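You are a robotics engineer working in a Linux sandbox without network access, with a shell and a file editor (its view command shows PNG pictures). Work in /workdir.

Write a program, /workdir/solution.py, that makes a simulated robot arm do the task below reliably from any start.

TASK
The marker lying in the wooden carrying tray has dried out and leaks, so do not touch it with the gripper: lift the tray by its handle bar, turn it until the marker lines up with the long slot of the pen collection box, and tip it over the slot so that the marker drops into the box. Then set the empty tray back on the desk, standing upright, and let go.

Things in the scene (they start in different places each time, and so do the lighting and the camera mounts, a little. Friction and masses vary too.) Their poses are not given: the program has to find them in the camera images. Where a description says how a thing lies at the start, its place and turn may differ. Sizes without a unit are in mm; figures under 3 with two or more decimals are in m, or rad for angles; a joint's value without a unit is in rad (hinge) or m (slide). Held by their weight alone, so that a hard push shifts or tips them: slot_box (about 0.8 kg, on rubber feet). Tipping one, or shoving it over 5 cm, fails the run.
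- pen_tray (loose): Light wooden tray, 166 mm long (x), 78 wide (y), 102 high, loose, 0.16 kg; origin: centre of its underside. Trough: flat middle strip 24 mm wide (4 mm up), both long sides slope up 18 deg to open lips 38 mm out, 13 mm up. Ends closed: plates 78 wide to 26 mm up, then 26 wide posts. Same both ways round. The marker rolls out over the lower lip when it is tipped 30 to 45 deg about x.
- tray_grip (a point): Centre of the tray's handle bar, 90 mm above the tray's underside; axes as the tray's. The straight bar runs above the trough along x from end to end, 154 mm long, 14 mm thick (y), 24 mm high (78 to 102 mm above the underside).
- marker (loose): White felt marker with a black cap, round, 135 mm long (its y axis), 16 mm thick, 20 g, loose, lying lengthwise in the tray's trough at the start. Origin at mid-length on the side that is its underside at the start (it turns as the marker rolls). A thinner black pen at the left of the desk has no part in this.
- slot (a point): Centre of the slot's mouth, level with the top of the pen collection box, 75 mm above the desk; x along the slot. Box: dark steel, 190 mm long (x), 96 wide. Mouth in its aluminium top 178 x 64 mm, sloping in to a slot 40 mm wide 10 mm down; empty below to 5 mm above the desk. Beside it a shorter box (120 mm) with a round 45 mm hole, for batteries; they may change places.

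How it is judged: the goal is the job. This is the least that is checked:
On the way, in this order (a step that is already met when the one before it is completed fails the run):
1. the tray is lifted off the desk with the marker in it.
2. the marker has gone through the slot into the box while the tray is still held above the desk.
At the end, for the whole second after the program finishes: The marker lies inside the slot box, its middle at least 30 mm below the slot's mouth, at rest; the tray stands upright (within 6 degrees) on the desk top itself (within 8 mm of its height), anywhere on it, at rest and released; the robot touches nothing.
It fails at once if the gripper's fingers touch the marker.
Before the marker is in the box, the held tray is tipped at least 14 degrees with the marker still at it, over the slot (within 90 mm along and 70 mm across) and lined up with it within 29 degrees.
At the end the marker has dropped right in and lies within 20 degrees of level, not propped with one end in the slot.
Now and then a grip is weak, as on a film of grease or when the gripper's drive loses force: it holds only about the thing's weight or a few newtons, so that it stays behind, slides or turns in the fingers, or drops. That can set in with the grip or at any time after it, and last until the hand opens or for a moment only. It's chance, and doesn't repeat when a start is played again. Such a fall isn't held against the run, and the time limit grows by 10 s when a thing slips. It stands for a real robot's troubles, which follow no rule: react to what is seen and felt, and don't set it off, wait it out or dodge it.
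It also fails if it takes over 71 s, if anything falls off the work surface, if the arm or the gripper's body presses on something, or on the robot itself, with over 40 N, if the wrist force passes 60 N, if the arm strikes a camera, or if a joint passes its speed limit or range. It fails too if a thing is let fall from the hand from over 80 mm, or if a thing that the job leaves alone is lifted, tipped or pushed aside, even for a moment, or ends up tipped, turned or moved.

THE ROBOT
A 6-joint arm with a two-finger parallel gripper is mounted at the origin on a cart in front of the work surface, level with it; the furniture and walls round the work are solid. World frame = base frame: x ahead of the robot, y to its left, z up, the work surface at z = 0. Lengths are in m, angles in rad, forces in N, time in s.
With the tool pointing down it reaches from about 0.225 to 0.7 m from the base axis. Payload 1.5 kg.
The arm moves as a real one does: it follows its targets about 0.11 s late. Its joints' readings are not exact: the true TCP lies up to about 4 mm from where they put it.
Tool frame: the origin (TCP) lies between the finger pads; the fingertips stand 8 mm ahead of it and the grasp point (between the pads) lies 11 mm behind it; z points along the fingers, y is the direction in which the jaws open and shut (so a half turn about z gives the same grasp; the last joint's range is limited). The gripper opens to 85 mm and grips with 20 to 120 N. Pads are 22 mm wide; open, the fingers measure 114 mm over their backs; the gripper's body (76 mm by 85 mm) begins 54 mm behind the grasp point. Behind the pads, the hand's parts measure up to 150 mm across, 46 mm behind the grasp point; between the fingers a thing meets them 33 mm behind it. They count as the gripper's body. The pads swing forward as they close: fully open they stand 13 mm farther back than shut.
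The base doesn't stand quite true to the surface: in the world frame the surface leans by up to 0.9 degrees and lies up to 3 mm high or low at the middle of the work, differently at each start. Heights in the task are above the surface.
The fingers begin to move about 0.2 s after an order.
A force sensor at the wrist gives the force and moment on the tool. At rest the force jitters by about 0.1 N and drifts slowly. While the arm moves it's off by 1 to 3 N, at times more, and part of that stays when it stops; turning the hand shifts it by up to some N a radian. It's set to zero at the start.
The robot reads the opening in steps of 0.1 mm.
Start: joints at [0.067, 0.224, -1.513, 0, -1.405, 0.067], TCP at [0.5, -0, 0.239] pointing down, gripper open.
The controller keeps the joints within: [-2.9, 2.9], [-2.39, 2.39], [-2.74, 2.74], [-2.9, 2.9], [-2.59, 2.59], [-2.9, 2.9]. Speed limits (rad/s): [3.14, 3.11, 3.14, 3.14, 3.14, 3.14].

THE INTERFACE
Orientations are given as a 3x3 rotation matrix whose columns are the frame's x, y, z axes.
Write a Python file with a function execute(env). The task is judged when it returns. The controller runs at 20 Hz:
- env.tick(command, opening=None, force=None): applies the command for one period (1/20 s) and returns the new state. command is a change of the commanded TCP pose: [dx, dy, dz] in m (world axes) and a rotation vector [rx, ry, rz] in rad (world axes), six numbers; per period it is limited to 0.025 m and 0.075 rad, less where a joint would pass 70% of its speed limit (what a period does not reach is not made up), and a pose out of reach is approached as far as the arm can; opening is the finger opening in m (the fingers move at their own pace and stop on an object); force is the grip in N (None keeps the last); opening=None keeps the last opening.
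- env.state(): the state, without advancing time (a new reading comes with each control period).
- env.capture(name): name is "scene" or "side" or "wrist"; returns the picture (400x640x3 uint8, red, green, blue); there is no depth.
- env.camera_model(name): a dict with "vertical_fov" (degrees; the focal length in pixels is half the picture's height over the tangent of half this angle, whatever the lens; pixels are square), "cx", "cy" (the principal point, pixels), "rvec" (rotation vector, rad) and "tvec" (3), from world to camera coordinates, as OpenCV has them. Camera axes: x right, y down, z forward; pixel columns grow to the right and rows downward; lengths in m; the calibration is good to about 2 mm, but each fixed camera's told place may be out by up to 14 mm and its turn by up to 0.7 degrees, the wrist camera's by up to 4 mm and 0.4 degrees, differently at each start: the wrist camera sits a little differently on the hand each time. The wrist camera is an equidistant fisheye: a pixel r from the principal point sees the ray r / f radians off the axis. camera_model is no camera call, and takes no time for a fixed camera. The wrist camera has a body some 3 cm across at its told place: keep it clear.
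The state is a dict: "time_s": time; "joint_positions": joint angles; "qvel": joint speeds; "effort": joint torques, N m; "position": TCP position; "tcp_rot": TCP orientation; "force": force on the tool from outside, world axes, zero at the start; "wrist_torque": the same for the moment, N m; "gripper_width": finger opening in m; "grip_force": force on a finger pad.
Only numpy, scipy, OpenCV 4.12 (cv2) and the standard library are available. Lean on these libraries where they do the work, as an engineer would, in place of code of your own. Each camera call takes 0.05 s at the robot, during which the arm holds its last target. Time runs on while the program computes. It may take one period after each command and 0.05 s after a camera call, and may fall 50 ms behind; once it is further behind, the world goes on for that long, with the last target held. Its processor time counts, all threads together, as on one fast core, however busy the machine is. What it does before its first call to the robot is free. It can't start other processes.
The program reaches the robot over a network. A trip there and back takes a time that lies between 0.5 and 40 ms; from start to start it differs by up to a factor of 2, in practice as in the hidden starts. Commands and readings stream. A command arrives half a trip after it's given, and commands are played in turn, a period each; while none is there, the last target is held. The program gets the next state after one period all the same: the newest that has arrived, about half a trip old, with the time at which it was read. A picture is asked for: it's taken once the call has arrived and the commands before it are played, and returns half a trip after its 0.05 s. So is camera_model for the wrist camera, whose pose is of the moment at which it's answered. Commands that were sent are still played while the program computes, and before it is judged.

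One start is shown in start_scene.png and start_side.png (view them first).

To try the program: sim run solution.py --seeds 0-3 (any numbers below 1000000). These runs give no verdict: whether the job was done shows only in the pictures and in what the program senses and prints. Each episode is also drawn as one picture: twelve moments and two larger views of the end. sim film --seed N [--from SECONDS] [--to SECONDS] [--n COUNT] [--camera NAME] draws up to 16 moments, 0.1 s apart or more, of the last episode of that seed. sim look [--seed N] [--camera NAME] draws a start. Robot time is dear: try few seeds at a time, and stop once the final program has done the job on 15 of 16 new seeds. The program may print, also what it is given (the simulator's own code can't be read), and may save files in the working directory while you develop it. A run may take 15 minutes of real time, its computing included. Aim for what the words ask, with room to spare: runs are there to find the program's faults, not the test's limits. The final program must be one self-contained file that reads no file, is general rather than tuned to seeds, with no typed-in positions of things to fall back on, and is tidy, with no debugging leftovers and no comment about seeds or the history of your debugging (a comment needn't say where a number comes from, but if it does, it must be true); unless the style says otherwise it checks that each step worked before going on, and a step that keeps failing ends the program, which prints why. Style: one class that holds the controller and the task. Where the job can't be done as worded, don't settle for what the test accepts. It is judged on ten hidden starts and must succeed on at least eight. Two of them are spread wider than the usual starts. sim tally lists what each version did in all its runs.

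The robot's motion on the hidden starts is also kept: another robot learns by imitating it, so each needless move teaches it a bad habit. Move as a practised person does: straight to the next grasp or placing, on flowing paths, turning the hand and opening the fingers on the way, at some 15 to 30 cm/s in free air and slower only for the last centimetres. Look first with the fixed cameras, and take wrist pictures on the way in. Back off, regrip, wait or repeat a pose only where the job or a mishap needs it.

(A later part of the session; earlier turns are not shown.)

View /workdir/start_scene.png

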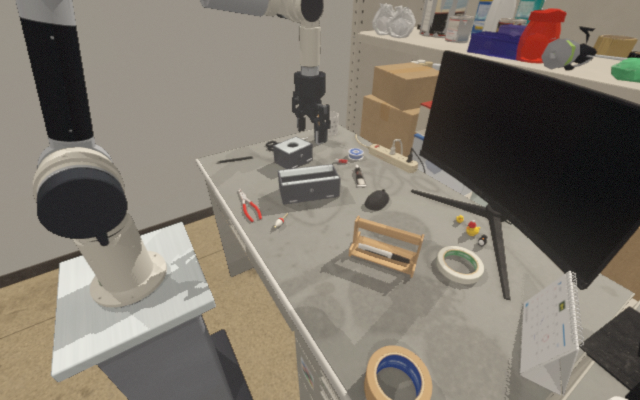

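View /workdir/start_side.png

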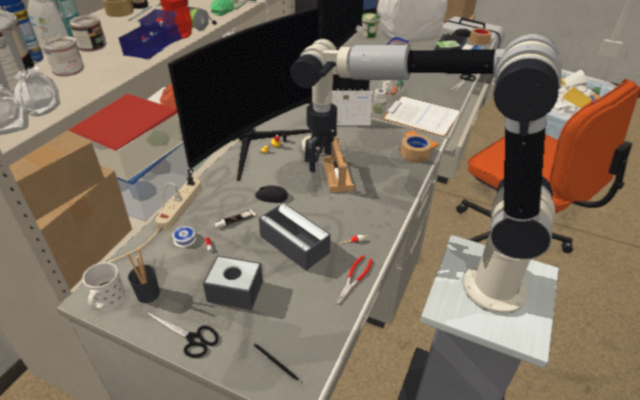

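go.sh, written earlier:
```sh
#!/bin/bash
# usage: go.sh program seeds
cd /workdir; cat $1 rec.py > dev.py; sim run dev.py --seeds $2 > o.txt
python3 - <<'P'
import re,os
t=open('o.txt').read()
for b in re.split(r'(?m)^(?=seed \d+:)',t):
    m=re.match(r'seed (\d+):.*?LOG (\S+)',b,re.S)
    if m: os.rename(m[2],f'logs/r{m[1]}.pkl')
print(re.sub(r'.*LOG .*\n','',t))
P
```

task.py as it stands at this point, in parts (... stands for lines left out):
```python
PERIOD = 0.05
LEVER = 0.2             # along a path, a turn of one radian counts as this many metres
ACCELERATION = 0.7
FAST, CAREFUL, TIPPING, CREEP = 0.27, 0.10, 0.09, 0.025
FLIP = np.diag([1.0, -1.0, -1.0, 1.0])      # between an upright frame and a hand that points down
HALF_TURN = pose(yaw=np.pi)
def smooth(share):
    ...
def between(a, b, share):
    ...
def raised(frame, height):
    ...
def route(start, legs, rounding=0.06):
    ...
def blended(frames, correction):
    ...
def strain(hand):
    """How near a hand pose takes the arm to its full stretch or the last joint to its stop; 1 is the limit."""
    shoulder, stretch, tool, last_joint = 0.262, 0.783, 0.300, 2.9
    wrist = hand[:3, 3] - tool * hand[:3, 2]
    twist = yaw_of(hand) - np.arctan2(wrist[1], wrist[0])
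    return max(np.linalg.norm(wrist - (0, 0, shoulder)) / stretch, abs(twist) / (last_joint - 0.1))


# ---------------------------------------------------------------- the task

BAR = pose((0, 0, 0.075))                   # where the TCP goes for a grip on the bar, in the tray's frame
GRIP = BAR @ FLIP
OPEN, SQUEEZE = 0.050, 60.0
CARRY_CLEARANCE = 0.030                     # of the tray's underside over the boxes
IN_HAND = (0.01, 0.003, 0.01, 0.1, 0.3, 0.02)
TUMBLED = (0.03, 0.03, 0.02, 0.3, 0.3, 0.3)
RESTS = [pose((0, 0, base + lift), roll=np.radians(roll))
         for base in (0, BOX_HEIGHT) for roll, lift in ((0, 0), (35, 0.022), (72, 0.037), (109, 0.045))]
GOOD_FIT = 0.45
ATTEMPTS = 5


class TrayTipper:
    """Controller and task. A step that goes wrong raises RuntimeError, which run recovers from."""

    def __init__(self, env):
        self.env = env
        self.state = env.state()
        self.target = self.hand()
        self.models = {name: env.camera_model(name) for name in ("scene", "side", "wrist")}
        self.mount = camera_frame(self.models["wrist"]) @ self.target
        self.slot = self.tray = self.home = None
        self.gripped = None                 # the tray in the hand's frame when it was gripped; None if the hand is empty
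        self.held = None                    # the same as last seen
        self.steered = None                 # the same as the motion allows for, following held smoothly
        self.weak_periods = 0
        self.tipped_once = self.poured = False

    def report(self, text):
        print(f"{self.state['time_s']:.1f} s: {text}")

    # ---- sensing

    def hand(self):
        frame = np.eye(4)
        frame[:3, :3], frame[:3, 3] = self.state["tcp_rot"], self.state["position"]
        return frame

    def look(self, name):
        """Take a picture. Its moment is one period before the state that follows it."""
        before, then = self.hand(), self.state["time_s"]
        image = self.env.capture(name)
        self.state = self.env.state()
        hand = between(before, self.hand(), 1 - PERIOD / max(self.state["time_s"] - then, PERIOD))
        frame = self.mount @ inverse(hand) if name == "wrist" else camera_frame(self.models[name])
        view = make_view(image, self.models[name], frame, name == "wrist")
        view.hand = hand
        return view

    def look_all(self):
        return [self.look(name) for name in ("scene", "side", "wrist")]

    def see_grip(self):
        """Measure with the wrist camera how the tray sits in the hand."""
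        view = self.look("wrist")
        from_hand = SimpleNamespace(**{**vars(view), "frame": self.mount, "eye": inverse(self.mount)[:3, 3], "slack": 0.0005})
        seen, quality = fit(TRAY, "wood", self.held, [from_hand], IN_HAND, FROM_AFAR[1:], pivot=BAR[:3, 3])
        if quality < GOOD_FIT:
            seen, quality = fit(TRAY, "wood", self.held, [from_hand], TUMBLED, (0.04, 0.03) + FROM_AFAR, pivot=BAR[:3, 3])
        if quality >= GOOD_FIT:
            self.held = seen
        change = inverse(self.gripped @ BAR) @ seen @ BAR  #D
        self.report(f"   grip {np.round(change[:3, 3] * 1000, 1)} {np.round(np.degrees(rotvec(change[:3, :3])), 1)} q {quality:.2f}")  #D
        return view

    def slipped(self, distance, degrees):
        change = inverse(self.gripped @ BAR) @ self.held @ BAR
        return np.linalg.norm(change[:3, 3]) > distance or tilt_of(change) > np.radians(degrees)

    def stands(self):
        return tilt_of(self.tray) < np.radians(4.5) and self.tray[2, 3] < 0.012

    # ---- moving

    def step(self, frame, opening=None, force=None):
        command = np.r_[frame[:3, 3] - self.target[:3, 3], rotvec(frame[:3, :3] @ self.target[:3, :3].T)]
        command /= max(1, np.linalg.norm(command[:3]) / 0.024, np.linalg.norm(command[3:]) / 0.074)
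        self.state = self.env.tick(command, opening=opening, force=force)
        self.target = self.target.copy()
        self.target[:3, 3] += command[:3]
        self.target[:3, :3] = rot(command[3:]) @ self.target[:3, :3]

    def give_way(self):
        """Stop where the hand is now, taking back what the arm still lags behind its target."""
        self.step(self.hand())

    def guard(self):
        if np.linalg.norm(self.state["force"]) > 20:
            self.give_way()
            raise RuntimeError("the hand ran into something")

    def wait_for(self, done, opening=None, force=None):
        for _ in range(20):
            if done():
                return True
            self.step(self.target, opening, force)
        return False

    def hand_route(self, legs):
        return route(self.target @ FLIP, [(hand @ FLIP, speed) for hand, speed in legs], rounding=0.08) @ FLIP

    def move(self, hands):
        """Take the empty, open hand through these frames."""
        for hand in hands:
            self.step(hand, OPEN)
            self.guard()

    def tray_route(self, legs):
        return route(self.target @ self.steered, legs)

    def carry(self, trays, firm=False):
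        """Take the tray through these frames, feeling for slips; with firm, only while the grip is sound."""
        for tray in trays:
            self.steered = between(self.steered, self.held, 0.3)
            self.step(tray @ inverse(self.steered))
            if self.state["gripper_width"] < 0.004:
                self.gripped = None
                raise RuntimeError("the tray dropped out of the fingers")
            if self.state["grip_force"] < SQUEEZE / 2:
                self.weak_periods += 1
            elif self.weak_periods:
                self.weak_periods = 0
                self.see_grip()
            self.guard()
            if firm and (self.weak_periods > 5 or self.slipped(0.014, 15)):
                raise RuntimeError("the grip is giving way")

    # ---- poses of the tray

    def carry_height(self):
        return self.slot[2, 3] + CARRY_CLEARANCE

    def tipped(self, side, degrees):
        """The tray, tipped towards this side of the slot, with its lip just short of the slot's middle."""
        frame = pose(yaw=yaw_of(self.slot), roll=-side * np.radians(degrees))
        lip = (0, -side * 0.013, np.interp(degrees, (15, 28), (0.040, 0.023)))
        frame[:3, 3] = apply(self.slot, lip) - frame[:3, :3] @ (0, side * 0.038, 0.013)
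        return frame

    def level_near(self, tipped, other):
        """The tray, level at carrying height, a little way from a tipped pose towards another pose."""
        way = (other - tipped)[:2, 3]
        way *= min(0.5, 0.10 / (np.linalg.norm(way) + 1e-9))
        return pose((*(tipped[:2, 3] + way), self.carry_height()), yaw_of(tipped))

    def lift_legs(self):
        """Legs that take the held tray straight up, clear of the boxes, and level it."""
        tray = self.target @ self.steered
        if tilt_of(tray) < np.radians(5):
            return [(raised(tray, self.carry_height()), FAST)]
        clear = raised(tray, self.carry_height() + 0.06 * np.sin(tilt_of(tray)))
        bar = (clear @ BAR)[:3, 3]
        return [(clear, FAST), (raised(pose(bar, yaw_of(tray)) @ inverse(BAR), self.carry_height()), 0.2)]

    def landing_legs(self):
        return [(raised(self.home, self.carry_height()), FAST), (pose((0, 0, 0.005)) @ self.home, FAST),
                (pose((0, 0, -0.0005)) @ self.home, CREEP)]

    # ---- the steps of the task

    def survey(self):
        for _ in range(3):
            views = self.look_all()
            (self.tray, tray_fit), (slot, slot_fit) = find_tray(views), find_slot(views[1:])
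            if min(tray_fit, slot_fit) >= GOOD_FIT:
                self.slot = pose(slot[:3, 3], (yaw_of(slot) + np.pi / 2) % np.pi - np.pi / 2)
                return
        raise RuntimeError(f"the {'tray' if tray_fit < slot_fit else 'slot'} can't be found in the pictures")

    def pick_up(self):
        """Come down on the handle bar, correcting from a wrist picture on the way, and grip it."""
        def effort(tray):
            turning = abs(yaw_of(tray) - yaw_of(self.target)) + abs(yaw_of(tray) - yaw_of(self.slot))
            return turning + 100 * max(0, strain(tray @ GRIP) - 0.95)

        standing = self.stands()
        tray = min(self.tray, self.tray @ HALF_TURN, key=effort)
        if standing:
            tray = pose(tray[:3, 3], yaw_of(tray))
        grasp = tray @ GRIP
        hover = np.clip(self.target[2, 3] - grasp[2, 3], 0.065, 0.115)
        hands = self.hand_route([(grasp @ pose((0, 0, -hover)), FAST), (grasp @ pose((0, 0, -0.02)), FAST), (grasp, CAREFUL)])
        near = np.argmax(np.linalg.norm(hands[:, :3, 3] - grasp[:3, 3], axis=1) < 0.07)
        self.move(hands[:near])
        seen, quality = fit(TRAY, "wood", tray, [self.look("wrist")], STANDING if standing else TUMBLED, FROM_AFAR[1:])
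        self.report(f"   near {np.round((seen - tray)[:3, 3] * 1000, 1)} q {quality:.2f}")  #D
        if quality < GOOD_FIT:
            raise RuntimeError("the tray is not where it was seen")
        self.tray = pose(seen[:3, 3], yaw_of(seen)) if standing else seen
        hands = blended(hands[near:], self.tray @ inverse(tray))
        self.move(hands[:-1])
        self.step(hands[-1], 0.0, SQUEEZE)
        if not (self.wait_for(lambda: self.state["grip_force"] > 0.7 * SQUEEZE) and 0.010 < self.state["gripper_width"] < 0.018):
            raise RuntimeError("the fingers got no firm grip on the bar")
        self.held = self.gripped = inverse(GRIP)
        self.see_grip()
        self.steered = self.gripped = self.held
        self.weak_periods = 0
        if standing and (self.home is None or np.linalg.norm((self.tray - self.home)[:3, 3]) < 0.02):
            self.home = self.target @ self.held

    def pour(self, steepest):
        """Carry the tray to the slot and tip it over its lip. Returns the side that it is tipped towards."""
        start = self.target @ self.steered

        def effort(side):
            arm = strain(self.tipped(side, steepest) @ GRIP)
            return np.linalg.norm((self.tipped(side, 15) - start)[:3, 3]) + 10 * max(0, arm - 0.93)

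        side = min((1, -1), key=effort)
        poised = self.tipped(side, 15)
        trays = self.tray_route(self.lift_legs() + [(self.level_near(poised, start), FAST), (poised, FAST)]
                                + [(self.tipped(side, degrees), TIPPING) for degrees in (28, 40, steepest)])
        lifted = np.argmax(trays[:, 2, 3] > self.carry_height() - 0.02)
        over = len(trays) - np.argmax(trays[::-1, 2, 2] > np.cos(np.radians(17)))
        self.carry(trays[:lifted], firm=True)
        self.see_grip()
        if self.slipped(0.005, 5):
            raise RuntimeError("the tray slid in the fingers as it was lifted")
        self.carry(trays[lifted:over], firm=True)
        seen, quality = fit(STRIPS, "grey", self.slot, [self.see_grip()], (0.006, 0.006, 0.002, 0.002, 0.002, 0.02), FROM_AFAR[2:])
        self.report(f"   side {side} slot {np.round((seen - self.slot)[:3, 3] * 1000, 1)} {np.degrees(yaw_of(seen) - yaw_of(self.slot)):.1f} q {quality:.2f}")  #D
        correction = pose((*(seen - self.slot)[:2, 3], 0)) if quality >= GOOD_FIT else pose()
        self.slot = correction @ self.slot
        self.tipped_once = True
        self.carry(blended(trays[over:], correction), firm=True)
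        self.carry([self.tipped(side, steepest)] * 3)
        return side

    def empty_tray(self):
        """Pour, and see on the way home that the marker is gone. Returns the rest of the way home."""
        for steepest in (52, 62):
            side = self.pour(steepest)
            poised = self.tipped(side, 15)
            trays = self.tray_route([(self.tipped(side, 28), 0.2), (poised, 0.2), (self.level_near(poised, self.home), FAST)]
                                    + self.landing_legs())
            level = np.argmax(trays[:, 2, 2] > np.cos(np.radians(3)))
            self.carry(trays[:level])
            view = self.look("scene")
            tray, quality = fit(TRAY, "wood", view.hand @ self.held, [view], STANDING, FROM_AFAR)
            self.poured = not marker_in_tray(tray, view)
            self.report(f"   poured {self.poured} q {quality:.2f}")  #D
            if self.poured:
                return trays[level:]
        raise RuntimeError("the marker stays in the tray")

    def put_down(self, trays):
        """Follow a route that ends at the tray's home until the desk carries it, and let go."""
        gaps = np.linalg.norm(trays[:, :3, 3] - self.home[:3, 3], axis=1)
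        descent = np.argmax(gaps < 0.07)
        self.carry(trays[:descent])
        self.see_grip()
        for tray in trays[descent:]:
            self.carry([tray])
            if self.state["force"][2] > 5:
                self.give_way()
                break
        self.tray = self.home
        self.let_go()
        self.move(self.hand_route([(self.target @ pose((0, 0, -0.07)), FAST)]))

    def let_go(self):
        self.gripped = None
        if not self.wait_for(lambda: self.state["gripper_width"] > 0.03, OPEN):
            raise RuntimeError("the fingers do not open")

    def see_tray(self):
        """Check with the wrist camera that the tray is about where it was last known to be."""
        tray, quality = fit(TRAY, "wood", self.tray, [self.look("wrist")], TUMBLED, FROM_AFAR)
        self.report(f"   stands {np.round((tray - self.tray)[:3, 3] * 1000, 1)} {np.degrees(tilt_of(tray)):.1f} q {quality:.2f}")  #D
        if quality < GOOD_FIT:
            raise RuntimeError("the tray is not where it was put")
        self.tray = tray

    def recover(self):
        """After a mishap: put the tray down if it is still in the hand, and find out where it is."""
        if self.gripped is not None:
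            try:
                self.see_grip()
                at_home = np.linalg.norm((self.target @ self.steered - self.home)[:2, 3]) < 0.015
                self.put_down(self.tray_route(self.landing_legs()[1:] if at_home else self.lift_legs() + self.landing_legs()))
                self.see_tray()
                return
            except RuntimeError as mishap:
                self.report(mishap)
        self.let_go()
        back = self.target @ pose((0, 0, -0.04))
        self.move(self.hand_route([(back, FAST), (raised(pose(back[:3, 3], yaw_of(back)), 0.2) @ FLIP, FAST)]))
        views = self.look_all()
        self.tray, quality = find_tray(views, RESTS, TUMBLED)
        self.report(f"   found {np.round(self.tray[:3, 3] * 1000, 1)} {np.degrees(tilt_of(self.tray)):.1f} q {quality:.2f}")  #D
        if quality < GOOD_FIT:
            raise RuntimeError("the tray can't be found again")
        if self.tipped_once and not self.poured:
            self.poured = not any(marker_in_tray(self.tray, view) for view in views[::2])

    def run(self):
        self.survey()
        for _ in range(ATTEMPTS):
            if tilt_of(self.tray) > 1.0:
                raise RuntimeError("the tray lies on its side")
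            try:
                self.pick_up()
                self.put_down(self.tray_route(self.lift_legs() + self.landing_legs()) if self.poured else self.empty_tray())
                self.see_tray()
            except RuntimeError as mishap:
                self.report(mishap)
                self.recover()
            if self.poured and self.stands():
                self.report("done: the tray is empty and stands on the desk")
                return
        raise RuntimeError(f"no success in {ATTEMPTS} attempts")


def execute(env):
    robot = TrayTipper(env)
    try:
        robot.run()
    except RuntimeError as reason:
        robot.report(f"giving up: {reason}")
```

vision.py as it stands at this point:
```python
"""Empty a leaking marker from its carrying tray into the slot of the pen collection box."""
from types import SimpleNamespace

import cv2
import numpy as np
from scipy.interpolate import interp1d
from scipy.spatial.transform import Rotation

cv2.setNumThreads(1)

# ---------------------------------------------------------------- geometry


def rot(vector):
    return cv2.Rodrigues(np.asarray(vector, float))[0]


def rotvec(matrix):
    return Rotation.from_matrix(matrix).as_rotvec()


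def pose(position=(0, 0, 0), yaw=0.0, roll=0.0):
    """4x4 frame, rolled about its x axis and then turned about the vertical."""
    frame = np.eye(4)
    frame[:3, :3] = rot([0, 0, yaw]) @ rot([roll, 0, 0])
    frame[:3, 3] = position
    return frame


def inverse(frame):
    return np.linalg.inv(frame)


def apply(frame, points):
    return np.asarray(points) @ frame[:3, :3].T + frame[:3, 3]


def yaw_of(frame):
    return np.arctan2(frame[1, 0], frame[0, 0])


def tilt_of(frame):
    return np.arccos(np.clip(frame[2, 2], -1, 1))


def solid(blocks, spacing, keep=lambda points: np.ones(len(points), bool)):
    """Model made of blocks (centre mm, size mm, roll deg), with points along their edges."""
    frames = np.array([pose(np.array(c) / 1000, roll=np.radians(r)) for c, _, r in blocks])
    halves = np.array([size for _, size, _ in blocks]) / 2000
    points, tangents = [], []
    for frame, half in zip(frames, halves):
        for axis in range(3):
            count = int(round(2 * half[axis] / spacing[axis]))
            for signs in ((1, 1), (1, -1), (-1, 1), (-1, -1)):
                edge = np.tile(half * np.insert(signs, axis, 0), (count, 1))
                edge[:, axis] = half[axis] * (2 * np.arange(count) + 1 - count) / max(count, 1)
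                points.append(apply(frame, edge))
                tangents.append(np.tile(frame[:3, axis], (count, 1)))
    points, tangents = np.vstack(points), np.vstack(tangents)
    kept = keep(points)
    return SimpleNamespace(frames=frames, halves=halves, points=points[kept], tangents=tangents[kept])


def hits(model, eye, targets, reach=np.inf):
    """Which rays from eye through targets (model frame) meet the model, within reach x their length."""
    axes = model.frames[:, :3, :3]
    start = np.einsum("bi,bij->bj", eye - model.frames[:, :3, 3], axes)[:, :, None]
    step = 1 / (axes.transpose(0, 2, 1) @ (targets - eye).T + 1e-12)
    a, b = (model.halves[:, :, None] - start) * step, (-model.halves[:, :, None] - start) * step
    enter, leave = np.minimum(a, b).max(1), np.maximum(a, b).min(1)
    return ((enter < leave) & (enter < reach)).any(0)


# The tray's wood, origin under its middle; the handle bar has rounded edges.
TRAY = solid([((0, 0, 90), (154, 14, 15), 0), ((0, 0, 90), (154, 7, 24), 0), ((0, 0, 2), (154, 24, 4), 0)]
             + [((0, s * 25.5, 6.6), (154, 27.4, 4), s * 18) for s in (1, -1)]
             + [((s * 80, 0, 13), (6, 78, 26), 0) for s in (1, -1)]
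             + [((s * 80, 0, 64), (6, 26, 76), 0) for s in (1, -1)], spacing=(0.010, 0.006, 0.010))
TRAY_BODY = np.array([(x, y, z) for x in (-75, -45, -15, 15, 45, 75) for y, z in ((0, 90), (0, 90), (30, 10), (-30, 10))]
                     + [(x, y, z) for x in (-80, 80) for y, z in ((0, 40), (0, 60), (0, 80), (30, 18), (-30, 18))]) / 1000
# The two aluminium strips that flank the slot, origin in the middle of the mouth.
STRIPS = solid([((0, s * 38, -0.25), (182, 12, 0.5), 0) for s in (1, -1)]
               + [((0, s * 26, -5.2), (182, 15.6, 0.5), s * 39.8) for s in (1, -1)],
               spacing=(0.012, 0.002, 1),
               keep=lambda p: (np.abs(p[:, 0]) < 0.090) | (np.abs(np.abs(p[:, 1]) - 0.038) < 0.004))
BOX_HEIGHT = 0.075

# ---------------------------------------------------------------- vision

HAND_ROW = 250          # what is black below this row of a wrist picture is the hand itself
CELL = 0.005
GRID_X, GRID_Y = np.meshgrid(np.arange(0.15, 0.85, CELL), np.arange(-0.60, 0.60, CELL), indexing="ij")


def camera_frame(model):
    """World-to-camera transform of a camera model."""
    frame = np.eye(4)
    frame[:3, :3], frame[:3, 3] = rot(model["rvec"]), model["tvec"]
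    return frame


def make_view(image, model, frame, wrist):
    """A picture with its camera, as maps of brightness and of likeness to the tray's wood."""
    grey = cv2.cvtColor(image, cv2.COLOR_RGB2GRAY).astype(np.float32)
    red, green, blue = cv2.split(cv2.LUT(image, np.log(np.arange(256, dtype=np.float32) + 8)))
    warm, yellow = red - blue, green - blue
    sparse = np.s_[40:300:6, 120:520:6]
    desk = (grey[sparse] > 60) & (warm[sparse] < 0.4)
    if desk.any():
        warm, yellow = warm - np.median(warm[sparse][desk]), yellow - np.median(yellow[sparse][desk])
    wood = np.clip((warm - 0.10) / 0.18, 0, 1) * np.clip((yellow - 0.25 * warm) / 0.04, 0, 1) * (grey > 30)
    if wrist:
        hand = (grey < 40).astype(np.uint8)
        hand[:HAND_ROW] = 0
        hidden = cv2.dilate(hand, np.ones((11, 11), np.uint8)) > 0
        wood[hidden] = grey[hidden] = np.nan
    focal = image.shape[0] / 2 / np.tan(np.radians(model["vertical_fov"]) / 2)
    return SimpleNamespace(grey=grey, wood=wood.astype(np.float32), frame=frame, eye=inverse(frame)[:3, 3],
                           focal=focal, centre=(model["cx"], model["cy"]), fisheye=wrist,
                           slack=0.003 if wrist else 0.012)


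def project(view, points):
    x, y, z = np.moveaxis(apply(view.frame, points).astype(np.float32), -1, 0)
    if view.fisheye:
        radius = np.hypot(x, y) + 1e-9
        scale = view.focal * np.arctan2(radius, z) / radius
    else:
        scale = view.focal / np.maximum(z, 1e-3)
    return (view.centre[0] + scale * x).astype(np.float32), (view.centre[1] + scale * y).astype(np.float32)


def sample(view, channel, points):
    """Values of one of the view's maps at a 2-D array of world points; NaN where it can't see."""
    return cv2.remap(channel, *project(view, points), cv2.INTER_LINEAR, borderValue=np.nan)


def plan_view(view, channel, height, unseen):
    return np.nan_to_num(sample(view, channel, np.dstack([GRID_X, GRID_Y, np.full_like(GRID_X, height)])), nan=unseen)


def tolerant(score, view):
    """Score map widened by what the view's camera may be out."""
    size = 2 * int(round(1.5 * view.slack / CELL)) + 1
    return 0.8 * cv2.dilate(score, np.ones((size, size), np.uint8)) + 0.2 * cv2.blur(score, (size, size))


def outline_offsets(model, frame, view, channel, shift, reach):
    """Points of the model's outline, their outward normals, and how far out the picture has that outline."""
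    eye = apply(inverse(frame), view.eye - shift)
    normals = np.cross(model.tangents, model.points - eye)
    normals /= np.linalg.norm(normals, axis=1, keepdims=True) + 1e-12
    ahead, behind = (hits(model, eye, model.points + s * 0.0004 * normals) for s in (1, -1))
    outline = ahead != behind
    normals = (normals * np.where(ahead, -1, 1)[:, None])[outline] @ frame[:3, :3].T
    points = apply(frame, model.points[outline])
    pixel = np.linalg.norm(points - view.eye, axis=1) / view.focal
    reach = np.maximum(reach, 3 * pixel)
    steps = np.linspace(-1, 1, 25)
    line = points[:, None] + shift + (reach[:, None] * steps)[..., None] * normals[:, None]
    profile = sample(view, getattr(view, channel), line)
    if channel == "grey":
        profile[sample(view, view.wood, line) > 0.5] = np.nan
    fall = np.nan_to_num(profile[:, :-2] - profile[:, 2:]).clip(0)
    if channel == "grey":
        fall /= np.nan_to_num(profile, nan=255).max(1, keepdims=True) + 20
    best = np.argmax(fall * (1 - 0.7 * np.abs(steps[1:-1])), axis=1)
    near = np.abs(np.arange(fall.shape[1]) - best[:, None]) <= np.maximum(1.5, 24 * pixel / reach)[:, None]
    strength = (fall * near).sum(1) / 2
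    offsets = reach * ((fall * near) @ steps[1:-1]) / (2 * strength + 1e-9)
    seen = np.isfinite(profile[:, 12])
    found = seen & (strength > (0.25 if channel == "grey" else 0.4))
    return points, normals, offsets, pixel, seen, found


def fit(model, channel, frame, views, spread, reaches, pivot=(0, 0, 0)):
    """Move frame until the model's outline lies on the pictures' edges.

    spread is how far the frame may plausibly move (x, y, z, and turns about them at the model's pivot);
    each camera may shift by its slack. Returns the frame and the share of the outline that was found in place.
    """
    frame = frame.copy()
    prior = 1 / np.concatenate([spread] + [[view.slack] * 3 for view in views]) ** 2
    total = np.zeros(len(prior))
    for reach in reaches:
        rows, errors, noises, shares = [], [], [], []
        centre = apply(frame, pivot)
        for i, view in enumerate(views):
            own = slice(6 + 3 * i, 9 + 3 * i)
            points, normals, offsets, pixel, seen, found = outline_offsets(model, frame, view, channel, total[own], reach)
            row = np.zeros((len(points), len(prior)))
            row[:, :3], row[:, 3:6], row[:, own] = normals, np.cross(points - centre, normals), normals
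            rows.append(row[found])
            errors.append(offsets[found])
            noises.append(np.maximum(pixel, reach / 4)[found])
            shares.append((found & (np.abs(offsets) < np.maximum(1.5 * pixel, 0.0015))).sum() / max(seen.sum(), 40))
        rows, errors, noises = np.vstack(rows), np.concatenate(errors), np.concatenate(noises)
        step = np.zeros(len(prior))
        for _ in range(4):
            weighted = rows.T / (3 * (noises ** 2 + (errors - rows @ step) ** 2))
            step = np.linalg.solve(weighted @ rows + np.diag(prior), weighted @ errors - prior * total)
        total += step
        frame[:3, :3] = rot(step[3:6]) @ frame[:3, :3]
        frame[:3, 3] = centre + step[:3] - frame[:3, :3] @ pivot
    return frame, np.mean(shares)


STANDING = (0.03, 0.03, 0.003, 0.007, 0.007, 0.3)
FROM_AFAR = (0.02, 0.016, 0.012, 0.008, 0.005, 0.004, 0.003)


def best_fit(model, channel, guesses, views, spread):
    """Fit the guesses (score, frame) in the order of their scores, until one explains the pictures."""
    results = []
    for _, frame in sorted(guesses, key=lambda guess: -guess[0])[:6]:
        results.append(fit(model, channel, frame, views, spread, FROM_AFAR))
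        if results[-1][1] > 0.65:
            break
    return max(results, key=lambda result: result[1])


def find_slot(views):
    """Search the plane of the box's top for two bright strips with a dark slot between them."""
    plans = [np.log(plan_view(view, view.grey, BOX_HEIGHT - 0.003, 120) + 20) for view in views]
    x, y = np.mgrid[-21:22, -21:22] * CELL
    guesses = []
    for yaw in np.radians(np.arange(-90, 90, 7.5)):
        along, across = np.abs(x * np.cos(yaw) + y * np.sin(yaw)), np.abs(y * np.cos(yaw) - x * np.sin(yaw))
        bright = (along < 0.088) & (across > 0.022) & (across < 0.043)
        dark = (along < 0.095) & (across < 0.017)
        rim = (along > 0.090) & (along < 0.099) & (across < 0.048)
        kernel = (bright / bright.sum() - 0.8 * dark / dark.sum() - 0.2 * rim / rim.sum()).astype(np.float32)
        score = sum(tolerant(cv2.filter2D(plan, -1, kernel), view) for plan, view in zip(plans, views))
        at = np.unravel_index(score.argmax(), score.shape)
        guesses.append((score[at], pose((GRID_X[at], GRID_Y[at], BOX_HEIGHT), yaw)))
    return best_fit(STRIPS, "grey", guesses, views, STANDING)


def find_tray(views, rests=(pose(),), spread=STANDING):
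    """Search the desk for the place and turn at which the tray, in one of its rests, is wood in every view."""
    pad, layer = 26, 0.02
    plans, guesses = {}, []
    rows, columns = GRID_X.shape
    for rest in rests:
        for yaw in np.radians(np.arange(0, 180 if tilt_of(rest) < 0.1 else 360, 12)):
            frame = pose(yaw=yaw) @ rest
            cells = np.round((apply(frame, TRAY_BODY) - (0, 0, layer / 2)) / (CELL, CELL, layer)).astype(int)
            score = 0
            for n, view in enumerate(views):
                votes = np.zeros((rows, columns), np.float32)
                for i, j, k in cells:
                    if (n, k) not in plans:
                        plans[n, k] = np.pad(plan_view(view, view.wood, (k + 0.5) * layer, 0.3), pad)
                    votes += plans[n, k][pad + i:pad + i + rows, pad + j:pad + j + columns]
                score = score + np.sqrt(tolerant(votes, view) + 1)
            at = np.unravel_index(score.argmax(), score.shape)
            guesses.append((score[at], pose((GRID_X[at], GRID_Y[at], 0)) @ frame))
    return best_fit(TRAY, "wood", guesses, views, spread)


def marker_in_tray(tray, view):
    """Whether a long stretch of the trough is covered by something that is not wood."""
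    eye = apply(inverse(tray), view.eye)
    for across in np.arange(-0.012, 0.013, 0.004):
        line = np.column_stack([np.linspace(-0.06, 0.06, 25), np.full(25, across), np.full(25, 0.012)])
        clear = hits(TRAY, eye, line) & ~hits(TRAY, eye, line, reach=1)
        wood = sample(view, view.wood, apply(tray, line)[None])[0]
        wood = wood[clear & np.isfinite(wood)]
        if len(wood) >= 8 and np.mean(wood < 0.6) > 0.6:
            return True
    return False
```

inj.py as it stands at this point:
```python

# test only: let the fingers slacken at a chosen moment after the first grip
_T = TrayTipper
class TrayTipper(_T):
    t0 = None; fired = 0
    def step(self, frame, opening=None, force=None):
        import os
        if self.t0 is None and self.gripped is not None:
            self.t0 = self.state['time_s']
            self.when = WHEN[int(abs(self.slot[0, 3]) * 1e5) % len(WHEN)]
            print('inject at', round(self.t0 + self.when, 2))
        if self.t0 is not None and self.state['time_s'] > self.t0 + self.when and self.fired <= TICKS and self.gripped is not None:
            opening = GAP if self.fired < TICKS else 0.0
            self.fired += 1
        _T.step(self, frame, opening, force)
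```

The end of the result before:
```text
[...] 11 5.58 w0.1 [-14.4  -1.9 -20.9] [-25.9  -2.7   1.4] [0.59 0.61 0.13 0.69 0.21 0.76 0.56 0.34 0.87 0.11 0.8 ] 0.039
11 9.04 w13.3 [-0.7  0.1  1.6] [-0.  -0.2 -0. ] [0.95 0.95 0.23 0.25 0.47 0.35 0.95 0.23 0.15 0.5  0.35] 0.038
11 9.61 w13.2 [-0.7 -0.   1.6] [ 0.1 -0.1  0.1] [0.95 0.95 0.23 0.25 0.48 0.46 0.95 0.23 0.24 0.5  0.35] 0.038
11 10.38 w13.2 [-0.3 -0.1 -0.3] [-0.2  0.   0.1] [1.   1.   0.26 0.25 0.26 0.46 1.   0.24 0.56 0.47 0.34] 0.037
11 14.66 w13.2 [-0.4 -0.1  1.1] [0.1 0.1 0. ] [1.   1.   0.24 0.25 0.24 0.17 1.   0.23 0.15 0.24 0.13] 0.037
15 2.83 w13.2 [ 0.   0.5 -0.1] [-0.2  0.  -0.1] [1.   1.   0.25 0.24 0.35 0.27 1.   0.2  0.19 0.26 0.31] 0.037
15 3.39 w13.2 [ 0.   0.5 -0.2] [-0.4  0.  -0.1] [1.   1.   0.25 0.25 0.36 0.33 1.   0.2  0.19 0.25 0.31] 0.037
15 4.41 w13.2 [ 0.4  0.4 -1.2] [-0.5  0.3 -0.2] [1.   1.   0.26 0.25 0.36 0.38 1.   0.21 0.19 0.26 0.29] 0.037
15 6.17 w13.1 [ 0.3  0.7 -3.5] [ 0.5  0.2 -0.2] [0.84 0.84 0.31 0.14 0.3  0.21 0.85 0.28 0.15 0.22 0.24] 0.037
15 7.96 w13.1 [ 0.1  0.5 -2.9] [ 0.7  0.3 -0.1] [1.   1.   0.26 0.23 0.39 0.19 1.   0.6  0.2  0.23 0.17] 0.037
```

```bash
cd /workdir; python3 - <<'E'
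s=open('task.py').read()
head=s[:s.index('# ---------------------------------------------------------------- the task')]
open('task.py','w').write(head+'''# ---------------------------------------------------------------- the task

BAR = pose((0, 0, 0.090))                   # the middle of the handle bar, in the tray's frame
GRIP = pose((0, 0, 0.072)) @ FLIP           # the hand on the bar, a little deeper than the pads' middle
POST_GRIP = pose((0, -0.005, 0.042), roll=np.radians(-55)) @ pose(yaw=-np.pi / 2) @ FLIP    # aslant, at x = 0
OPEN, SQUEEZE = 0.050, 60.0
CARRY_CLEARANCE = 0.030                     # of the tray's underside over the boxes
IN_HAND = (0.01, 0.002, 0.012, 0.2, 0.2, 0.02)
SLIPS = [pose()] + [BAR @ pose((0, 0, -slide), roll=np.radians(roll)) @ pose((0, 0, 0)) @ inverse(BAR)
                    for slide in (0.024, 0.008) for roll in (0, 15, -15, 30, -30)]
TUMBLED = (0.03, 0.03, 0.02, 0.3, 0.3, 0.3)
RESTS = [pose((0, 0, base + lift), roll=np.radians(roll))
         for base in (0, BOX_HEIGHT) for roll, lift in ((0, 0), (35, 0.022), (72, 0.037), (109, 0.045))]
FAIR_FIT, CLOSE_FIT = 0.45, 0.75            # share of an outline that must be found from afar, and from near by
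ATTEMPTS = 6


class TrayTipper:
    """Controller and task. A step that goes wrong raises RuntimeError, which run recovers from."""

    def __init__(self, env):
        self.env = env
        self.state = env.state()
        self.target = self.hand()
        self.models = {name: env.camera_model(name) for name in ("scene", "side", "wrist")}
        self.mount = camera_frame(self.models["wrist"]) @ self.target
        self.slot = self.tray = self.home = None
        self.gripped = None                 # the tray in the hand's frame when it was gripped; None if the hand is empty
        self.held = None                    # the same as last seen
        self.steered = None                 # the same as the motion allows for; it follows held smoothly
        self.weak_periods = 0
        self.tipped_once = self.poured = False

    def report(self, text):
        print(f"{self.state['time_s']:.1f} s: {text}")

    # ---- sensing

    def hand(self):
        frame = np.eye(4)
        frame[:3, :3], frame[:3, 3] = self.state["tcp_rot"], self.state["position"]
        return frame

    def look(self, name):
        """Take a picture. Its moment is one period before the state that follows it."""
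        before, then = self.hand(), self.state["time_s"]
        image = self.env.capture(name)
        self.state = self.env.state()
        hand = between(before, self.hand(), 1 - PERIOD / max(self.state["time_s"] - then, PERIOD))
        frame = self.mount @ inverse(hand) if name == "wrist" else camera_frame(self.models[name])
        view = make_view(image, self.models[name], frame, name == "wrist")
        view.hand = hand
        return view

    def look_all(self):
        return [self.look(name) for name in ("scene", "side", "wrist")]

    def see_grip(self):
        """Measure with the wrist camera how the tray sits in the hand. Returns the view."""
        view = self.look("wrist")
        from_hand = SimpleNamespace(**{**vars(view), "frame": self.mount, "eye": inverse(self.mount)[:3, 3], "slack": 0.0005})
        results = []
        for guess in [self.held] + [inverse(GRIP) @ slip for slip in SLIPS]:
            results.append(fit(TRAY, "wood", guess, [from_hand], IN_HAND, FROM_AFAR[1:], pivot=BAR[:3, 3]))
            if results[-1][1] > 0.9:
                break
        seen, quality = max(results, key=lambda result: result[1])
        if quality >= CLOSE_FIT:
            self.held = seen
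        change = inverse(self.gripped @ BAR) @ seen @ BAR  #D
        self.report(f"   grip {np.round(change[:3, 3] * 1000, 1)} {np.round(np.degrees(rotvec(change[:3, :3])), 1)} q {quality:.2f}")  #D
        return view

    def slipped(self, distance, degrees):
        change = inverse(self.gripped @ BAR) @ self.held @ BAR
        return np.linalg.norm(change[:3, 3]) > distance or tilt_of(change) > np.radians(degrees)

    def see_tray(self):
        """Find the tray with the wrist camera near where it was put, or else anywhere with all cameras."""
        tray, quality = fit(TRAY, "wood", self.tray, [self.look("wrist")], TUMBLED, FROM_AFAR)
        self.report(f"   stands {np.round((tray - self.tray)[:3, 3] * 1000, 1)} {np.degrees(tilt_of(tray)):.1f} q {quality:.2f}")  #D
        if quality < CLOSE_FIT:
            tray, quality = find_tray(self.look_all(), RESTS, TUMBLED)
            self.report(f"   found {np.round(tray[:3, 3] * 1000, 1)} {np.degrees(tilt_of(tray)):.1f} yaw {np.degrees(yaw_of(tray)):.0f} q {quality:.2f}")  #D
            if quality < FAIR_FIT:
                raise RuntimeError("the tray can't be found in the pictures")
        self.tray = tray

    def stands(self):
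        desk = 0.0 if self.home is None else self.home[2, 3]
        return tilt_of(self.tray) < np.radians(4) and self.tray[2, 3] < desk + 0.012

    # ---- moving

    def step(self, frame, opening=None, force=None):
        command = np.r_[frame[:3, 3] - self.target[:3, 3], rotvec(frame[:3, :3] @ self.target[:3, :3].T)]
        command /= max(1, np.linalg.norm(command[:3]) / 0.024, np.linalg.norm(command[3:]) / 0.074)
        self.state = self.env.tick(command, opening=opening, force=force)
        self.target = self.target.copy()
        self.target[:3, 3] += command[:3]
        self.target[:3, :3] = rot(command[3:]) @ self.target[:3, :3]

    def give_way(self):
        """Stop where the hand is now, taking back what the arm still lags behind its target."""
        self.step(self.hand())

    def guard(self):
        if np.linalg.norm(self.state["force"]) > 20:
            self.give_way()
            raise RuntimeError("the hand ran into something")

    def wait_for(self, done, opening=None, force=None):
        for _ in range(20):
            if done():
                return True
            self.step(self.target, opening, force)
        return False

    def settle(self):
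        """Come to rest. If the arm could not follow some command, go on from where it really is."""
        self.wait_for(lambda: np.abs(self.state["qvel"]).max() < 0.03)
        error = inverse(self.target) @ self.hand()
        if np.linalg.norm(error[:3, 3]) > 0.004 or np.linalg.norm(rotvec(error[:3, :3])) > 0.02:
            self.target = self.hand()

    def hand_route(self, legs):
        return route(self.target @ FLIP, [(hand @ FLIP, speed) for hand, speed in legs], rounding=0.08) @ FLIP

    def move(self, hands, opening=OPEN):
        for hand in hands:
            self.step(hand, opening)
            self.guard()

    def close_on(self, hands, thickness):
        """Finish an approach, with the fingers closing as the hand arrives, and check the grip."""
        self.move(hands[:-1])
        self.step(hands[-1], 0.0, SQUEEZE)
        firm = self.wait_for(lambda: self.state["grip_force"] > 0.7 * SQUEEZE)
        if not firm or abs(self.state["gripper_width"] - thickness) > 0.004:
            raise RuntimeError("the fingers got no firm grip on the tray")
        self.settle()

    def let_go(self):
        """Open the fingers and draw the hand back."""
        self.gripped = None
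        if not self.wait_for(lambda: self.state["gripper_width"] > 0.025, OPEN):
            raise RuntimeError("the fingers do not open")
        self.settle()
        back = self.target @ pose((0, 0, -0.07))
        if tilt_of(back @ FLIP) < np.radians(10):
            self.move(self.hand_route([(back, FAST)]))
        else:
            self.move(self.hand_route([(back, FAST), (raised(pose(back[:3, 3], yaw_of(back)), 0.22) @ FLIP, FAST)]))

    def tray_route(self, legs):
        return route(self.target @ self.steered, legs)

    def carry(self, trays, firm=False):
        """Take the tray through these frames, feeling for slips; with firm, only while the grip has its force."""
        for tray in trays:
            if self.slipped(0.015, 8):
                raise RuntimeError("the tray slipped in the fingers")
            self.steered = between(self.steered, self.held, 0.3)
            self.step(tray @ inverse(self.steered))
            if self.state["gripper_width"] < 0.004:
                self.gripped = None
                raise RuntimeError("the tray dropped out of the fingers")
            self.guard()
            if self.state["grip_force"] < SQUEEZE / 2:
                self.weak_periods += 1
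                if firm and self.weak_periods > 5:
                    raise RuntimeError("the grip has lost its force")
            elif self.weak_periods:
                self.weak_periods = 0
                self.see_grip()

    def touches_down(self):
        touching = self.state["force"][2] > 5
        if touching:
            self.give_way()
        return touching

    # ---- poses of the tray

    def carry_height(self):
        return self.slot[2, 3] + CARRY_CLEARANCE

    def tipped(self, side, degrees):
        """The tray, tipped towards this side of the slot, with its lip just short of the slot's middle."""
        frame = pose(yaw=yaw_of(self.slot), roll=-side * np.radians(degrees))
        lip = (0, -side * 0.013, np.interp(degrees, (15, 28), (0.040, 0.023)))
        frame[:3, 3] = apply(self.slot, lip) - frame[:3, :3] @ (0, side * 0.038, 0.013)
        return frame

    def level_near(self, tipped, other):
        """The tray, level at carrying height, a little way from a tipped pose towards another pose."""
        way = (other - tipped)[:2, 3]
        way *= min(0.5, 0.10 / (np.linalg.norm(way) + 1e-9))
        return pose((*(tipped[:2, 3] + way), self.carry_height()), yaw_of(tipped))

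    def lift_legs(self):
        """The leg that takes the held tray straight up, clear of the boxes, and levels it."""
        tray = self.target @ self.steered
        return [(raised(pose(tray[:3, 3], yaw_of(tray)), self.carry_height() + 0.03 * np.sin(tilt_of(tray))), FAST)]

    def landing_legs(self, caution=0.004):
        """The legs down to the tray's home, creeping for the last stretch of this length."""
        home = min(self.home, self.home @ HALF_TURN, key=lambda tray: abs(yaw_of(tray) - yaw_of(self.target)))
        return [(raised(home, self.carry_height()), FAST), (pose((0, 0, caution + 0.015)) @ home, FAST),
                (pose((0, 0, caution)) @ home, CAREFUL), (pose((0, 0, -caution / 8)) @ home, CREEP)]

    # ---- the steps of the task

    def survey(self):
        for _ in range(3):
            views = self.look_all()
            (self.tray, tray_fit), (slot, slot_fit) = find_tray(views), find_slot(views[1:])
            if min(tray_fit, slot_fit) >= FAIR_FIT:
                self.slot = pose(slot[:3, 3], (yaw_of(slot) + np.pi / 2) % np.pi - np.pi / 2)
                return
        raise RuntimeError(f"the {'tray' if tray_fit < slot_fit else 'slot'} can't be found in the pictures")

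    def pick_up(self):
        """Come down on the handle bar, correcting from a wrist picture on the way, and grip it."""
        def effort(tray):
            turning = abs(yaw_of(tray) - yaw_of(self.target)) + abs(yaw_of(tray) - yaw_of(self.slot))
            return turning + 100 * max(0, strain(tray @ GRIP) - 0.95)

        standing = self.stands()
        tray = min(self.tray, self.tray @ HALF_TURN, key=effort)
        if standing:
            tray = pose(tray[:3, 3], yaw_of(tray))
        grasp = tray @ GRIP
        hover = np.clip(self.target[2, 3] - grasp[2, 3], 0.065, 0.115)
        hands = self.hand_route([(grasp @ pose((0, 0, -hover)), FAST), (grasp @ pose((0, 0, -0.02)), FAST), (grasp, CAREFUL)])
        near = np.argmax(np.linalg.norm(hands[:, :3, 3] - grasp[:3, 3], axis=1) < 0.07)
        self.move(hands[:near])
        seen, quality = fit(TRAY, "wood", tray, [self.look("wrist")], STANDING if standing else TUMBLED, FROM_AFAR[1:])
        self.report(f"   near {np.round((seen - tray)[:3, 3] * 1000, 1)} q {quality:.2f}")  #D
        if quality < FAIR_FIT:
            raise RuntimeError("the tray is not where it was seen")
        self.tray = pose(seen[:3, 3], yaw_of(seen)) if standing else seen
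        self.close_on(blended(hands[near:], self.tray @ inverse(tray)), thickness=0.014)
        self.held = self.gripped = inverse(GRIP)
        self.see_grip()
        self.steered = self.gripped = self.held
        self.weak_periods = 0
        if self.home is None:
            self.home = self.target @ self.held

    def pour(self, steepest):
        """Carry the tray to the slot and tip it over its lip. Returns the side that it is tipped towards."""
        start = self.target @ self.steered

        def effort(side):
            arm = strain(self.tipped(side, steepest) @ GRIP)
            return np.linalg.norm((self.tipped(side, 15) - start)[:3, 3]) + 10 * max(0, arm - 0.93)

        side = min((1, -1), key=effort)
        poised = self.tipped(side, 15)
        trays = self.tray_route(self.lift_legs() + [(self.level_near(poised, start), FAST), (poised, FAST)]
                                + [(self.tipped(side, degrees), TIPPING) for degrees in (28, 40, steepest)])
        lifted = np.argmax(trays[:, 2, 3] > self.carry_height() - 0.02)
        over = len(trays) - np.argmax(trays[::-1, 2, 2] > np.cos(np.radians(17)))
        self.carry(trays[:lifted], firm=True)
        self.see_grip()
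        if self.slipped(0.006, 5):
            raise RuntimeError("the tray slid in the fingers as it was lifted")
        self.carry(trays[lifted:over], firm=True)
        seen, quality = fit(STRIPS, "grey", self.slot, [self.see_grip()], (0.006, 0.006, 0.002, 0.002, 0.002, 0.02), FROM_AFAR[2:])
        self.report(f"   side {side} slot {np.round((seen - self.slot)[:3, 3] * 1000, 1)} {np.degrees(yaw_of(seen) - yaw_of(self.slot)):.1f} q {quality:.2f}")  #D
        correction = pose((*(seen - self.slot)[:2, 3], 0)) if quality >= FAIR_FIT else pose()
        self.slot = correction @ self.slot
        self.tipped_once = True
        self.carry(blended(trays[over:], correction), firm=True)
        self.carry([self.tipped(side, steepest)] * 3)
        return side

    def empty_tray(self):
        """Pour, and see on the way home that the marker is gone. Returns the rest of the way home."""
        for steepest in (52, 62):
            side = self.pour(steepest)
            poised = self.tipped(side, 15)
            trays = self.tray_route([(self.tipped(side, 28), 0.2), (poised, 0.2), (self.level_near(poised, self.home), FAST)]
                                    + self.landing_legs())
            level = np.argmax(trays[:, 2, 2] > np.cos(np.radians(3)))
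            self.carry(trays[:level])
            view = self.look("scene")
            self.poured = tray_is_empty(view.hand @ self.held, view)
            self.report(f"   poured {self.poured}")  #D
            if self.poured:
                return trays[level:]
            self.see_grip()
            self.carry([trays[level]])
        raise RuntimeError("the marker stays in the tray")

    def put_down(self, trays):
        """Follow a route that ends at the tray's home until the desk carries it, and let go."""
        descent = np.argmax(np.linalg.norm(trays[:, :3, 3] - self.home[:3, 3], axis=1) < 0.08)
        self.carry(trays[:descent])
        self.see_grip()
        for tray in trays[descent:]:
            self.carry([tray])
            if self.touches_down():
                break
        self.tray = trays[-1]
        self.let_go()

    def stand_up(self):
        """Roll a tray that lies on its side back onto its base, holding it by an end post."""
        tray = max(self.tray, self.tray @ HALF_TURN, key=lambda frame: frame[2, 1])
        grip = min((pose((end, 0, 0)) @ POST_GRIP for end in (0.08, -0.08)), key=lambda grip: strain(tray @ grip))
        grasp = tray @ grip
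        back = grasp @ pose((0, 0, -0.07))
        self.close_on(self.hand_route([(raised(back, 0.17), FAST), (back, 0.2), (grasp, CAREFUL)]), thickness=0.006)
        floor = apply(tray, TRAY.points)[:, 2].min()
        self.tray = pose((*apply(tray, (0, 0, 0.06))[:2], floor), yaw_of(tray))
        leaning = self.tray @ pose((0, 0, 0.010), roll=np.radians(15)) @ grip
        lifted = raised(grasp, floor + 0.085)
        lifted[:2, 3] = (grasp + leaning)[:2, 3] / 2
        for hand in self.hand_route([(lifted, CAREFUL), (raised(leaning, floor + 0.085), 0.2),
                                     (pose((0, 0, 0.010)) @ leaning, CAREFUL), (pose((0, 0, -0.008)) @ leaning, CREEP)]):
            self.move([hand], opening=None)
            if hand[2, 3] < leaning[2, 3] + 0.010 and tilt_of(inverse(hand) @ leaning) < 0.05 and self.touches_down():
                break
        self.let_go()

    def recover(self):
        """After a mishap: put the tray down if it is still in the hand, and find out how things stand."""
        for _ in range(3):
            self.settle()
            if self.gripped is None or self.state["gripper_width"] < 0.004:
                break
            try:
                self.see_grip()
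                self.steered = self.gripped = self.held
                landing = self.landing_legs(caution=0.016)
                at_home = np.linalg.norm((self.target @ self.held - self.home)[:2, 3]) < 0.015
                self.put_down(self.tray_route(landing[2:] if at_home else self.lift_legs() + landing))
            except RuntimeError as mishap:
                self.report(mishap)
        if self.state["gripper_width"] < 0.025:
            self.let_go()
        self.see_tray()
        if self.tipped_once and not self.poured:
            self.poured = tilt_of(self.tray) > 1.0 or tray_is_empty(self.tray, self.look("scene"))

    def run(self):
        self.survey()
        for _ in range(ATTEMPTS):
            try:
                if tilt_of(self.tray) > 1.0:
                    self.stand_up()
                else:
                    self.pick_up()
                    self.put_down(self.tray_route(self.lift_legs() + self.landing_legs()) if self.poured else self.empty_tray())
                self.see_tray()
            except RuntimeError as mishap:
                self.report(mishap)
                self.recover()
            if self.poured and self.stands():
                self.report("done: the tray is empty and stands on the desk")
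                return
        raise RuntimeError(f"no success in {ATTEMPTS} attempts")


def execute(env):
    robot = TrayTipper(env)
    try:
        robot.run()
    except RuntimeError as reason:
        robot.report(f"giving up: {reason}")
''')
s=open('vision.py').read()
s=s.replace('''def marker_in_tray(tray, view):
    """Whether a long stretch of the trough is covered by something that is not wood."""
''','''def tray_is_empty(tray, view):
    """Whether the tray is seen near this pose with bare wood all along its trough."""
    tray, quality = fit(TRAY, "wood", tray, [view], STANDING, FROM_AFAR)
''').replace('''            return True
    return False
''','''            return False
    return quality > 0.4
''')
open('vision.py','w').write(s)
E
sed -i 's/ @ pose((0, 0, 0)) @ inverse(BAR)/ @ inverse(BAR)/' task.py
cat vision.py task.py > cur.py; python3 -c "
from cur import *; print(POST_GRIP.round(3))"
python3 - <<'E'
s=open('/workdir/inj.py').read()
s=s.replace("self.when = WHEN[int(abs(self.slot[0, 3]) * 1e5) % len(WHEN)]","self.when = WHEN[len(os.listdir('cnt')) % len(WHEN)]; open('cnt/%f' % self.slot[0, 3], 'w')")
open('/workdir/inj.py','w').write(s)
E
mkdir -p cnt; (cat cur.py inj.py; echo "WHEN=[1.3,2.3,3.2,3.8,4.3,4.8]; TICKS=10; GAP=0.03") > drop.py; ./go.sh drop.py 18-23
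```

```text
[[ 0.    -1.     0.     0.   ]
 [-0.574 -0.    -0.819 -0.005]
 [ 0.819  0.    -0.574  0.042]
 [ 0.     0.     0.     1.   ]]
seed 18: ran (13.16 s, 0.17 s of it while the program computed)
  peaks (forces smoothed over 0.04 s; joint_speed as a share of its limit): {'wrist_N': 12.38, 'joint_speed': 0.36}
  printed:
    1.9 s:    near [ 0.3  0.4 -0.8] q 0.88
    3.0 s:    grip [-0.1 -0.6 -0.6] [ 0.3 -0.3 -0. ] q 1.00
    inject at 6.21
    3.6 s:    grip [ 0.  -0.  -0.2] [-0.1 -0.  -0. ] q 0.98
    5.2 s:    grip [ 0.1 -0.1 -0.9] [-0.2 -0.  -0.1] q 1.00
    5.2 s:    side 1 slot [ 0.1 -1.2  0. ] 0.0 q 0.92
    6.7 s: the grip has lost its force
    7.0 s:    grip [ -0.1   4.3 -23.8] [31.4 -0.2 -0.5] q 0.97
    7.1 s:    grip [-1.2  1.4  6.7] [-1.3 -0.6  0.5] q 0.92
    9.1 s:    grip [-1.2  0.4  5.6] [-0.8 -0.8  0.5] q 0.85
    11.8 s:    stands [ 1.2 -3.4  3.2] 0.8 q 0.89
    11.8 s: done: the tray is empty and stands on the desk
seed 19: ran (19.29 s, 0.47 s of it while the program computed)
  peaks (forces smoothed over 0.04 s; joint_speed as a share of its limit): {'wrist_N': 16.4, 'joint_speed': 0.38}
  printed:
    1.7 s:    near [ 2.9 -0.5 -1.4] q 0.98
    2.8 s:    grip [ 0.1  1.8 -1.6] [0.3 0.1 0. ] q 1.00
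    inject at 6.62
    3.2 s:    grip [-0.   0.3 -3. ] [-0.3  0.  -0.3] q 1.00
    3.5 s:    grip [-0.1  0.4 -3.1] [-0.3 -0.1 -0.3] q 1.00
    4.9 s:    grip [ 0.1  0.3 -4.1] [-0.5  0.1 -0.2] q 1.00
    4.9 s:    side 1 slot [-1.3 -0.7 -0.9] -0.0 q 0.97
    7.6 s: the tray dropped out of the fingers
    9.0 s:    stands [10.5 -4.3 -5.3] 11.8 q 0.10
    9.2 s:    found [549.7 -18.9  42. ] 108.9 yaw -16 q 0.96
    18.0 s:    stands [ 1.5 -5.7  1.6] 0.6 q 0.96
    18.0 s: done: the tray is empty and stands on the desk
seed 20: ran (9.94 s, 0.54 s of it while the program computed)
  peaks (forces smoothed over 0.04 s; joint_speed as a share of its limit): {'wrist_N': 3.58, 'joint_speed': 0.25}
  printed:
    2.2 s:    near [1.  2.5 0.2] q 1.00
    3.3 s:    grip [ 0.6 -0.  -0.5] [ 0.  -0.2  0. ] q 1.00
    inject at 5.62
    3.9 s:    grip [ 0.   0.  -0.1] [-0.1  0.  -0.1] q 1.00
    6.0 s:    grip [ -1.1   3.8 -32.6] [ 5.8 -0.1  0.1] q 0.91
    6.0 s:    side 1 slot [-0.6 -3.1 -0.2] -0.1 q 0.91
    6.0 s: the tray slipped in the fingers
    6.3 s:    grip [-12.2   0.7 -28. ] [-24.   -2.7  -1.3] q 0.72
    6.7 s: the tray dropped out of the fingers
    8.1 s:    stands [0. 0. 0.] 0.0 q 0.00
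    8.3 s:    found [ 164.2 -277.5   29.7] 91.3 yaw 90 q 0.23
    8.3 s: giving up: the tray can't be found in the pictures
seed 21: ran (29.76 s, 1.19 s of it while the program computed)
  peaks (forces smoothed over 0.04 s; joint_speed as a share of its limit): {'wrist_N': 19.52, 'joint_speed': 0.44}
  printed:
    1.6 s:    near [0.9 2.  0.1] q 0.99
    2.7 s:    grip [ 1.1 -0.  -1.5] [-0.1  1.   0.1] q 1.00
    inject at 3.97
    3.2 s:    grip [ 0.  -0.1  0.1] [-0.   0.   0.1] q 0.98
    4.5 s: the grip has lost its force
    4.9 s:    grip [-5.6  0.5  4.3] [ 1.7 -9.1  0.2] q 0.58
    4.9 s: the tray dropped out of the fingers
    6.0 s:    stands [0. 0. 0.] 0.0 q 0.00
    6.2 s:    found [591.8 123.2  95.6] 100.3 yaw -171 q 0.97
    12.2 s: the hand ran into something
    13.9 s:    stands [  4.4 -10.3  12.3] 12.4 q 0.31
    14.1 s:    found [567.7 268.9 126.9] 112.4 yaw 9 q 0.58
    23.6 s:    stands [ 11.4 -23.1  -2.8] 13.9 q 0.79
    25.1 s:    near [ 1.3  5.4 10.1] q 0.70
    26.8 s: the fingers got no firm grip on the tray
    27.9 s:    stands [1.3 1.5 4. ] 8.6 q 0.72
    28.1 s:    found [596.1 178.8  33.5] 32.9 yaw -171 q 0.44
    28.1 s: giving up: the tray can't be found in the pictures
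seed 22: ran (14.87 s, 0.82 s of it while the program computed)
  peaks (forces smoothed over 0.04 s; joint_speed as a share of its limit): {'wrist_N': 36.1, 'joint_speed': 0.44}
  printed:
    1.8 s:    near [ 0.9 -0.3 -1.4] q 0.97
    2.9 s:    grip [-0.  -0.3 -2.7] [-0.1  0.4  0.2] q 1.00
    inject at 7.19
    3.5 s:    grip [ 0.  -0.1  0. ] [-0. -0.  0.] q 1.00
    5.4 s:    grip [-0.  -0.1  0.3] [-0.1 -0.1  0.1] q 1.00
    5.4 s:    side -1 slot [-0.1  0.4 -0.5] 0.0 q 1.00
    8.2 s: the tray dropped out of the fingers
    9.6 s:    stands [0. 0. 0.] 0.0 q 0.00
    9.8 s:    found [479.5 -69.2  40.2] 109.8 yaw 154 q 0.98
    12.8 s: the hand ran into something
    13.0 s:    stands [0. 0. 0.] 109.8 q 0.00
    13.2 s:    found [475.  -64.1  38.5] 110.3 yaw 154 q 0.44
    13.2 s: giving up: the tray can't be found in the pictures
seed 23: ran (25.12 s, 0.55 s of it while the program computed)
  peaks (forces smoothed over 0.04 s; joint_speed as a share of its limit): {'wrist_N': 39.65, 'joint_speed': 0.43}
  printed:
    2.0 s:    near [ 3.4 -1.1  1.2] q 0.99
    3.1 s:    grip [ 0.5 -0.2 -0.7] [-0.3  0.6  0. ] q 1.00
    inject at 7.92
    3.7 s:    grip [ 0. -0.  0.] [0. 0. 0.] q 1.00
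    5.8 s:    grip [-0.4  0.2  0.7] [-0.  -0.2  0. ] q 1.00
    5.8 s:    side -1 slot [-1.1 -1.3  0.2] -0.0 q 1.00
    8.7 s:    poured False
    8.8 s:    grip [ 5.9  0.3 -5.1] [ 13.2 -13.3   2.5] q 0.39
    8.9 s:    grip [-3.3  0.5 34.8] [-2.  -1.3 -0.7] q 0.65
    9.0 s: the tray dropped out of the fingers
    10.3 s:    stands [0. 0. 0.] 0.0 q 0.00
    10.5 s:    found [595.8 165.8  84.1] 78.2 yaw -9 q 0.56
    15.7 s: the hand ran into something
    17.4 s:    stands [ -3.8 -23.   31.7] 0.4 q 0.98
    18.7 s:    near [-1.1 -1.5  1. ] q 1.00
    20.0 s:    grip [-0.3 -0.1 -0.1] [-0.3 -0.3 -0. ] q 1.00
    21.9 s:    grip [ 0.7 -0.2 -1.2] [-0.   0.5  0.1] q 1.00
    23.8 s:    stands [ 0.4 -0.3  1.9] 0.6 q 1.00
    23.8 s: done: the tray is empty and stands on the desk
seed 18 drawn, picture: /workdir/pics/film_52_18.png
seed 19 drawn, picture: /workdir/pics/film_52_19.png
seed 20 drawn, picture: /workdir/pics/film_52_20.png
seed 21 drawn, picture: /workdir/pics/film_52_21.png
seed 22 drawn, picture: /workdir/pics/film_52_22.png
seed 23 drawn, picture: /workdir/pics/film_52_23.png
6 run
```

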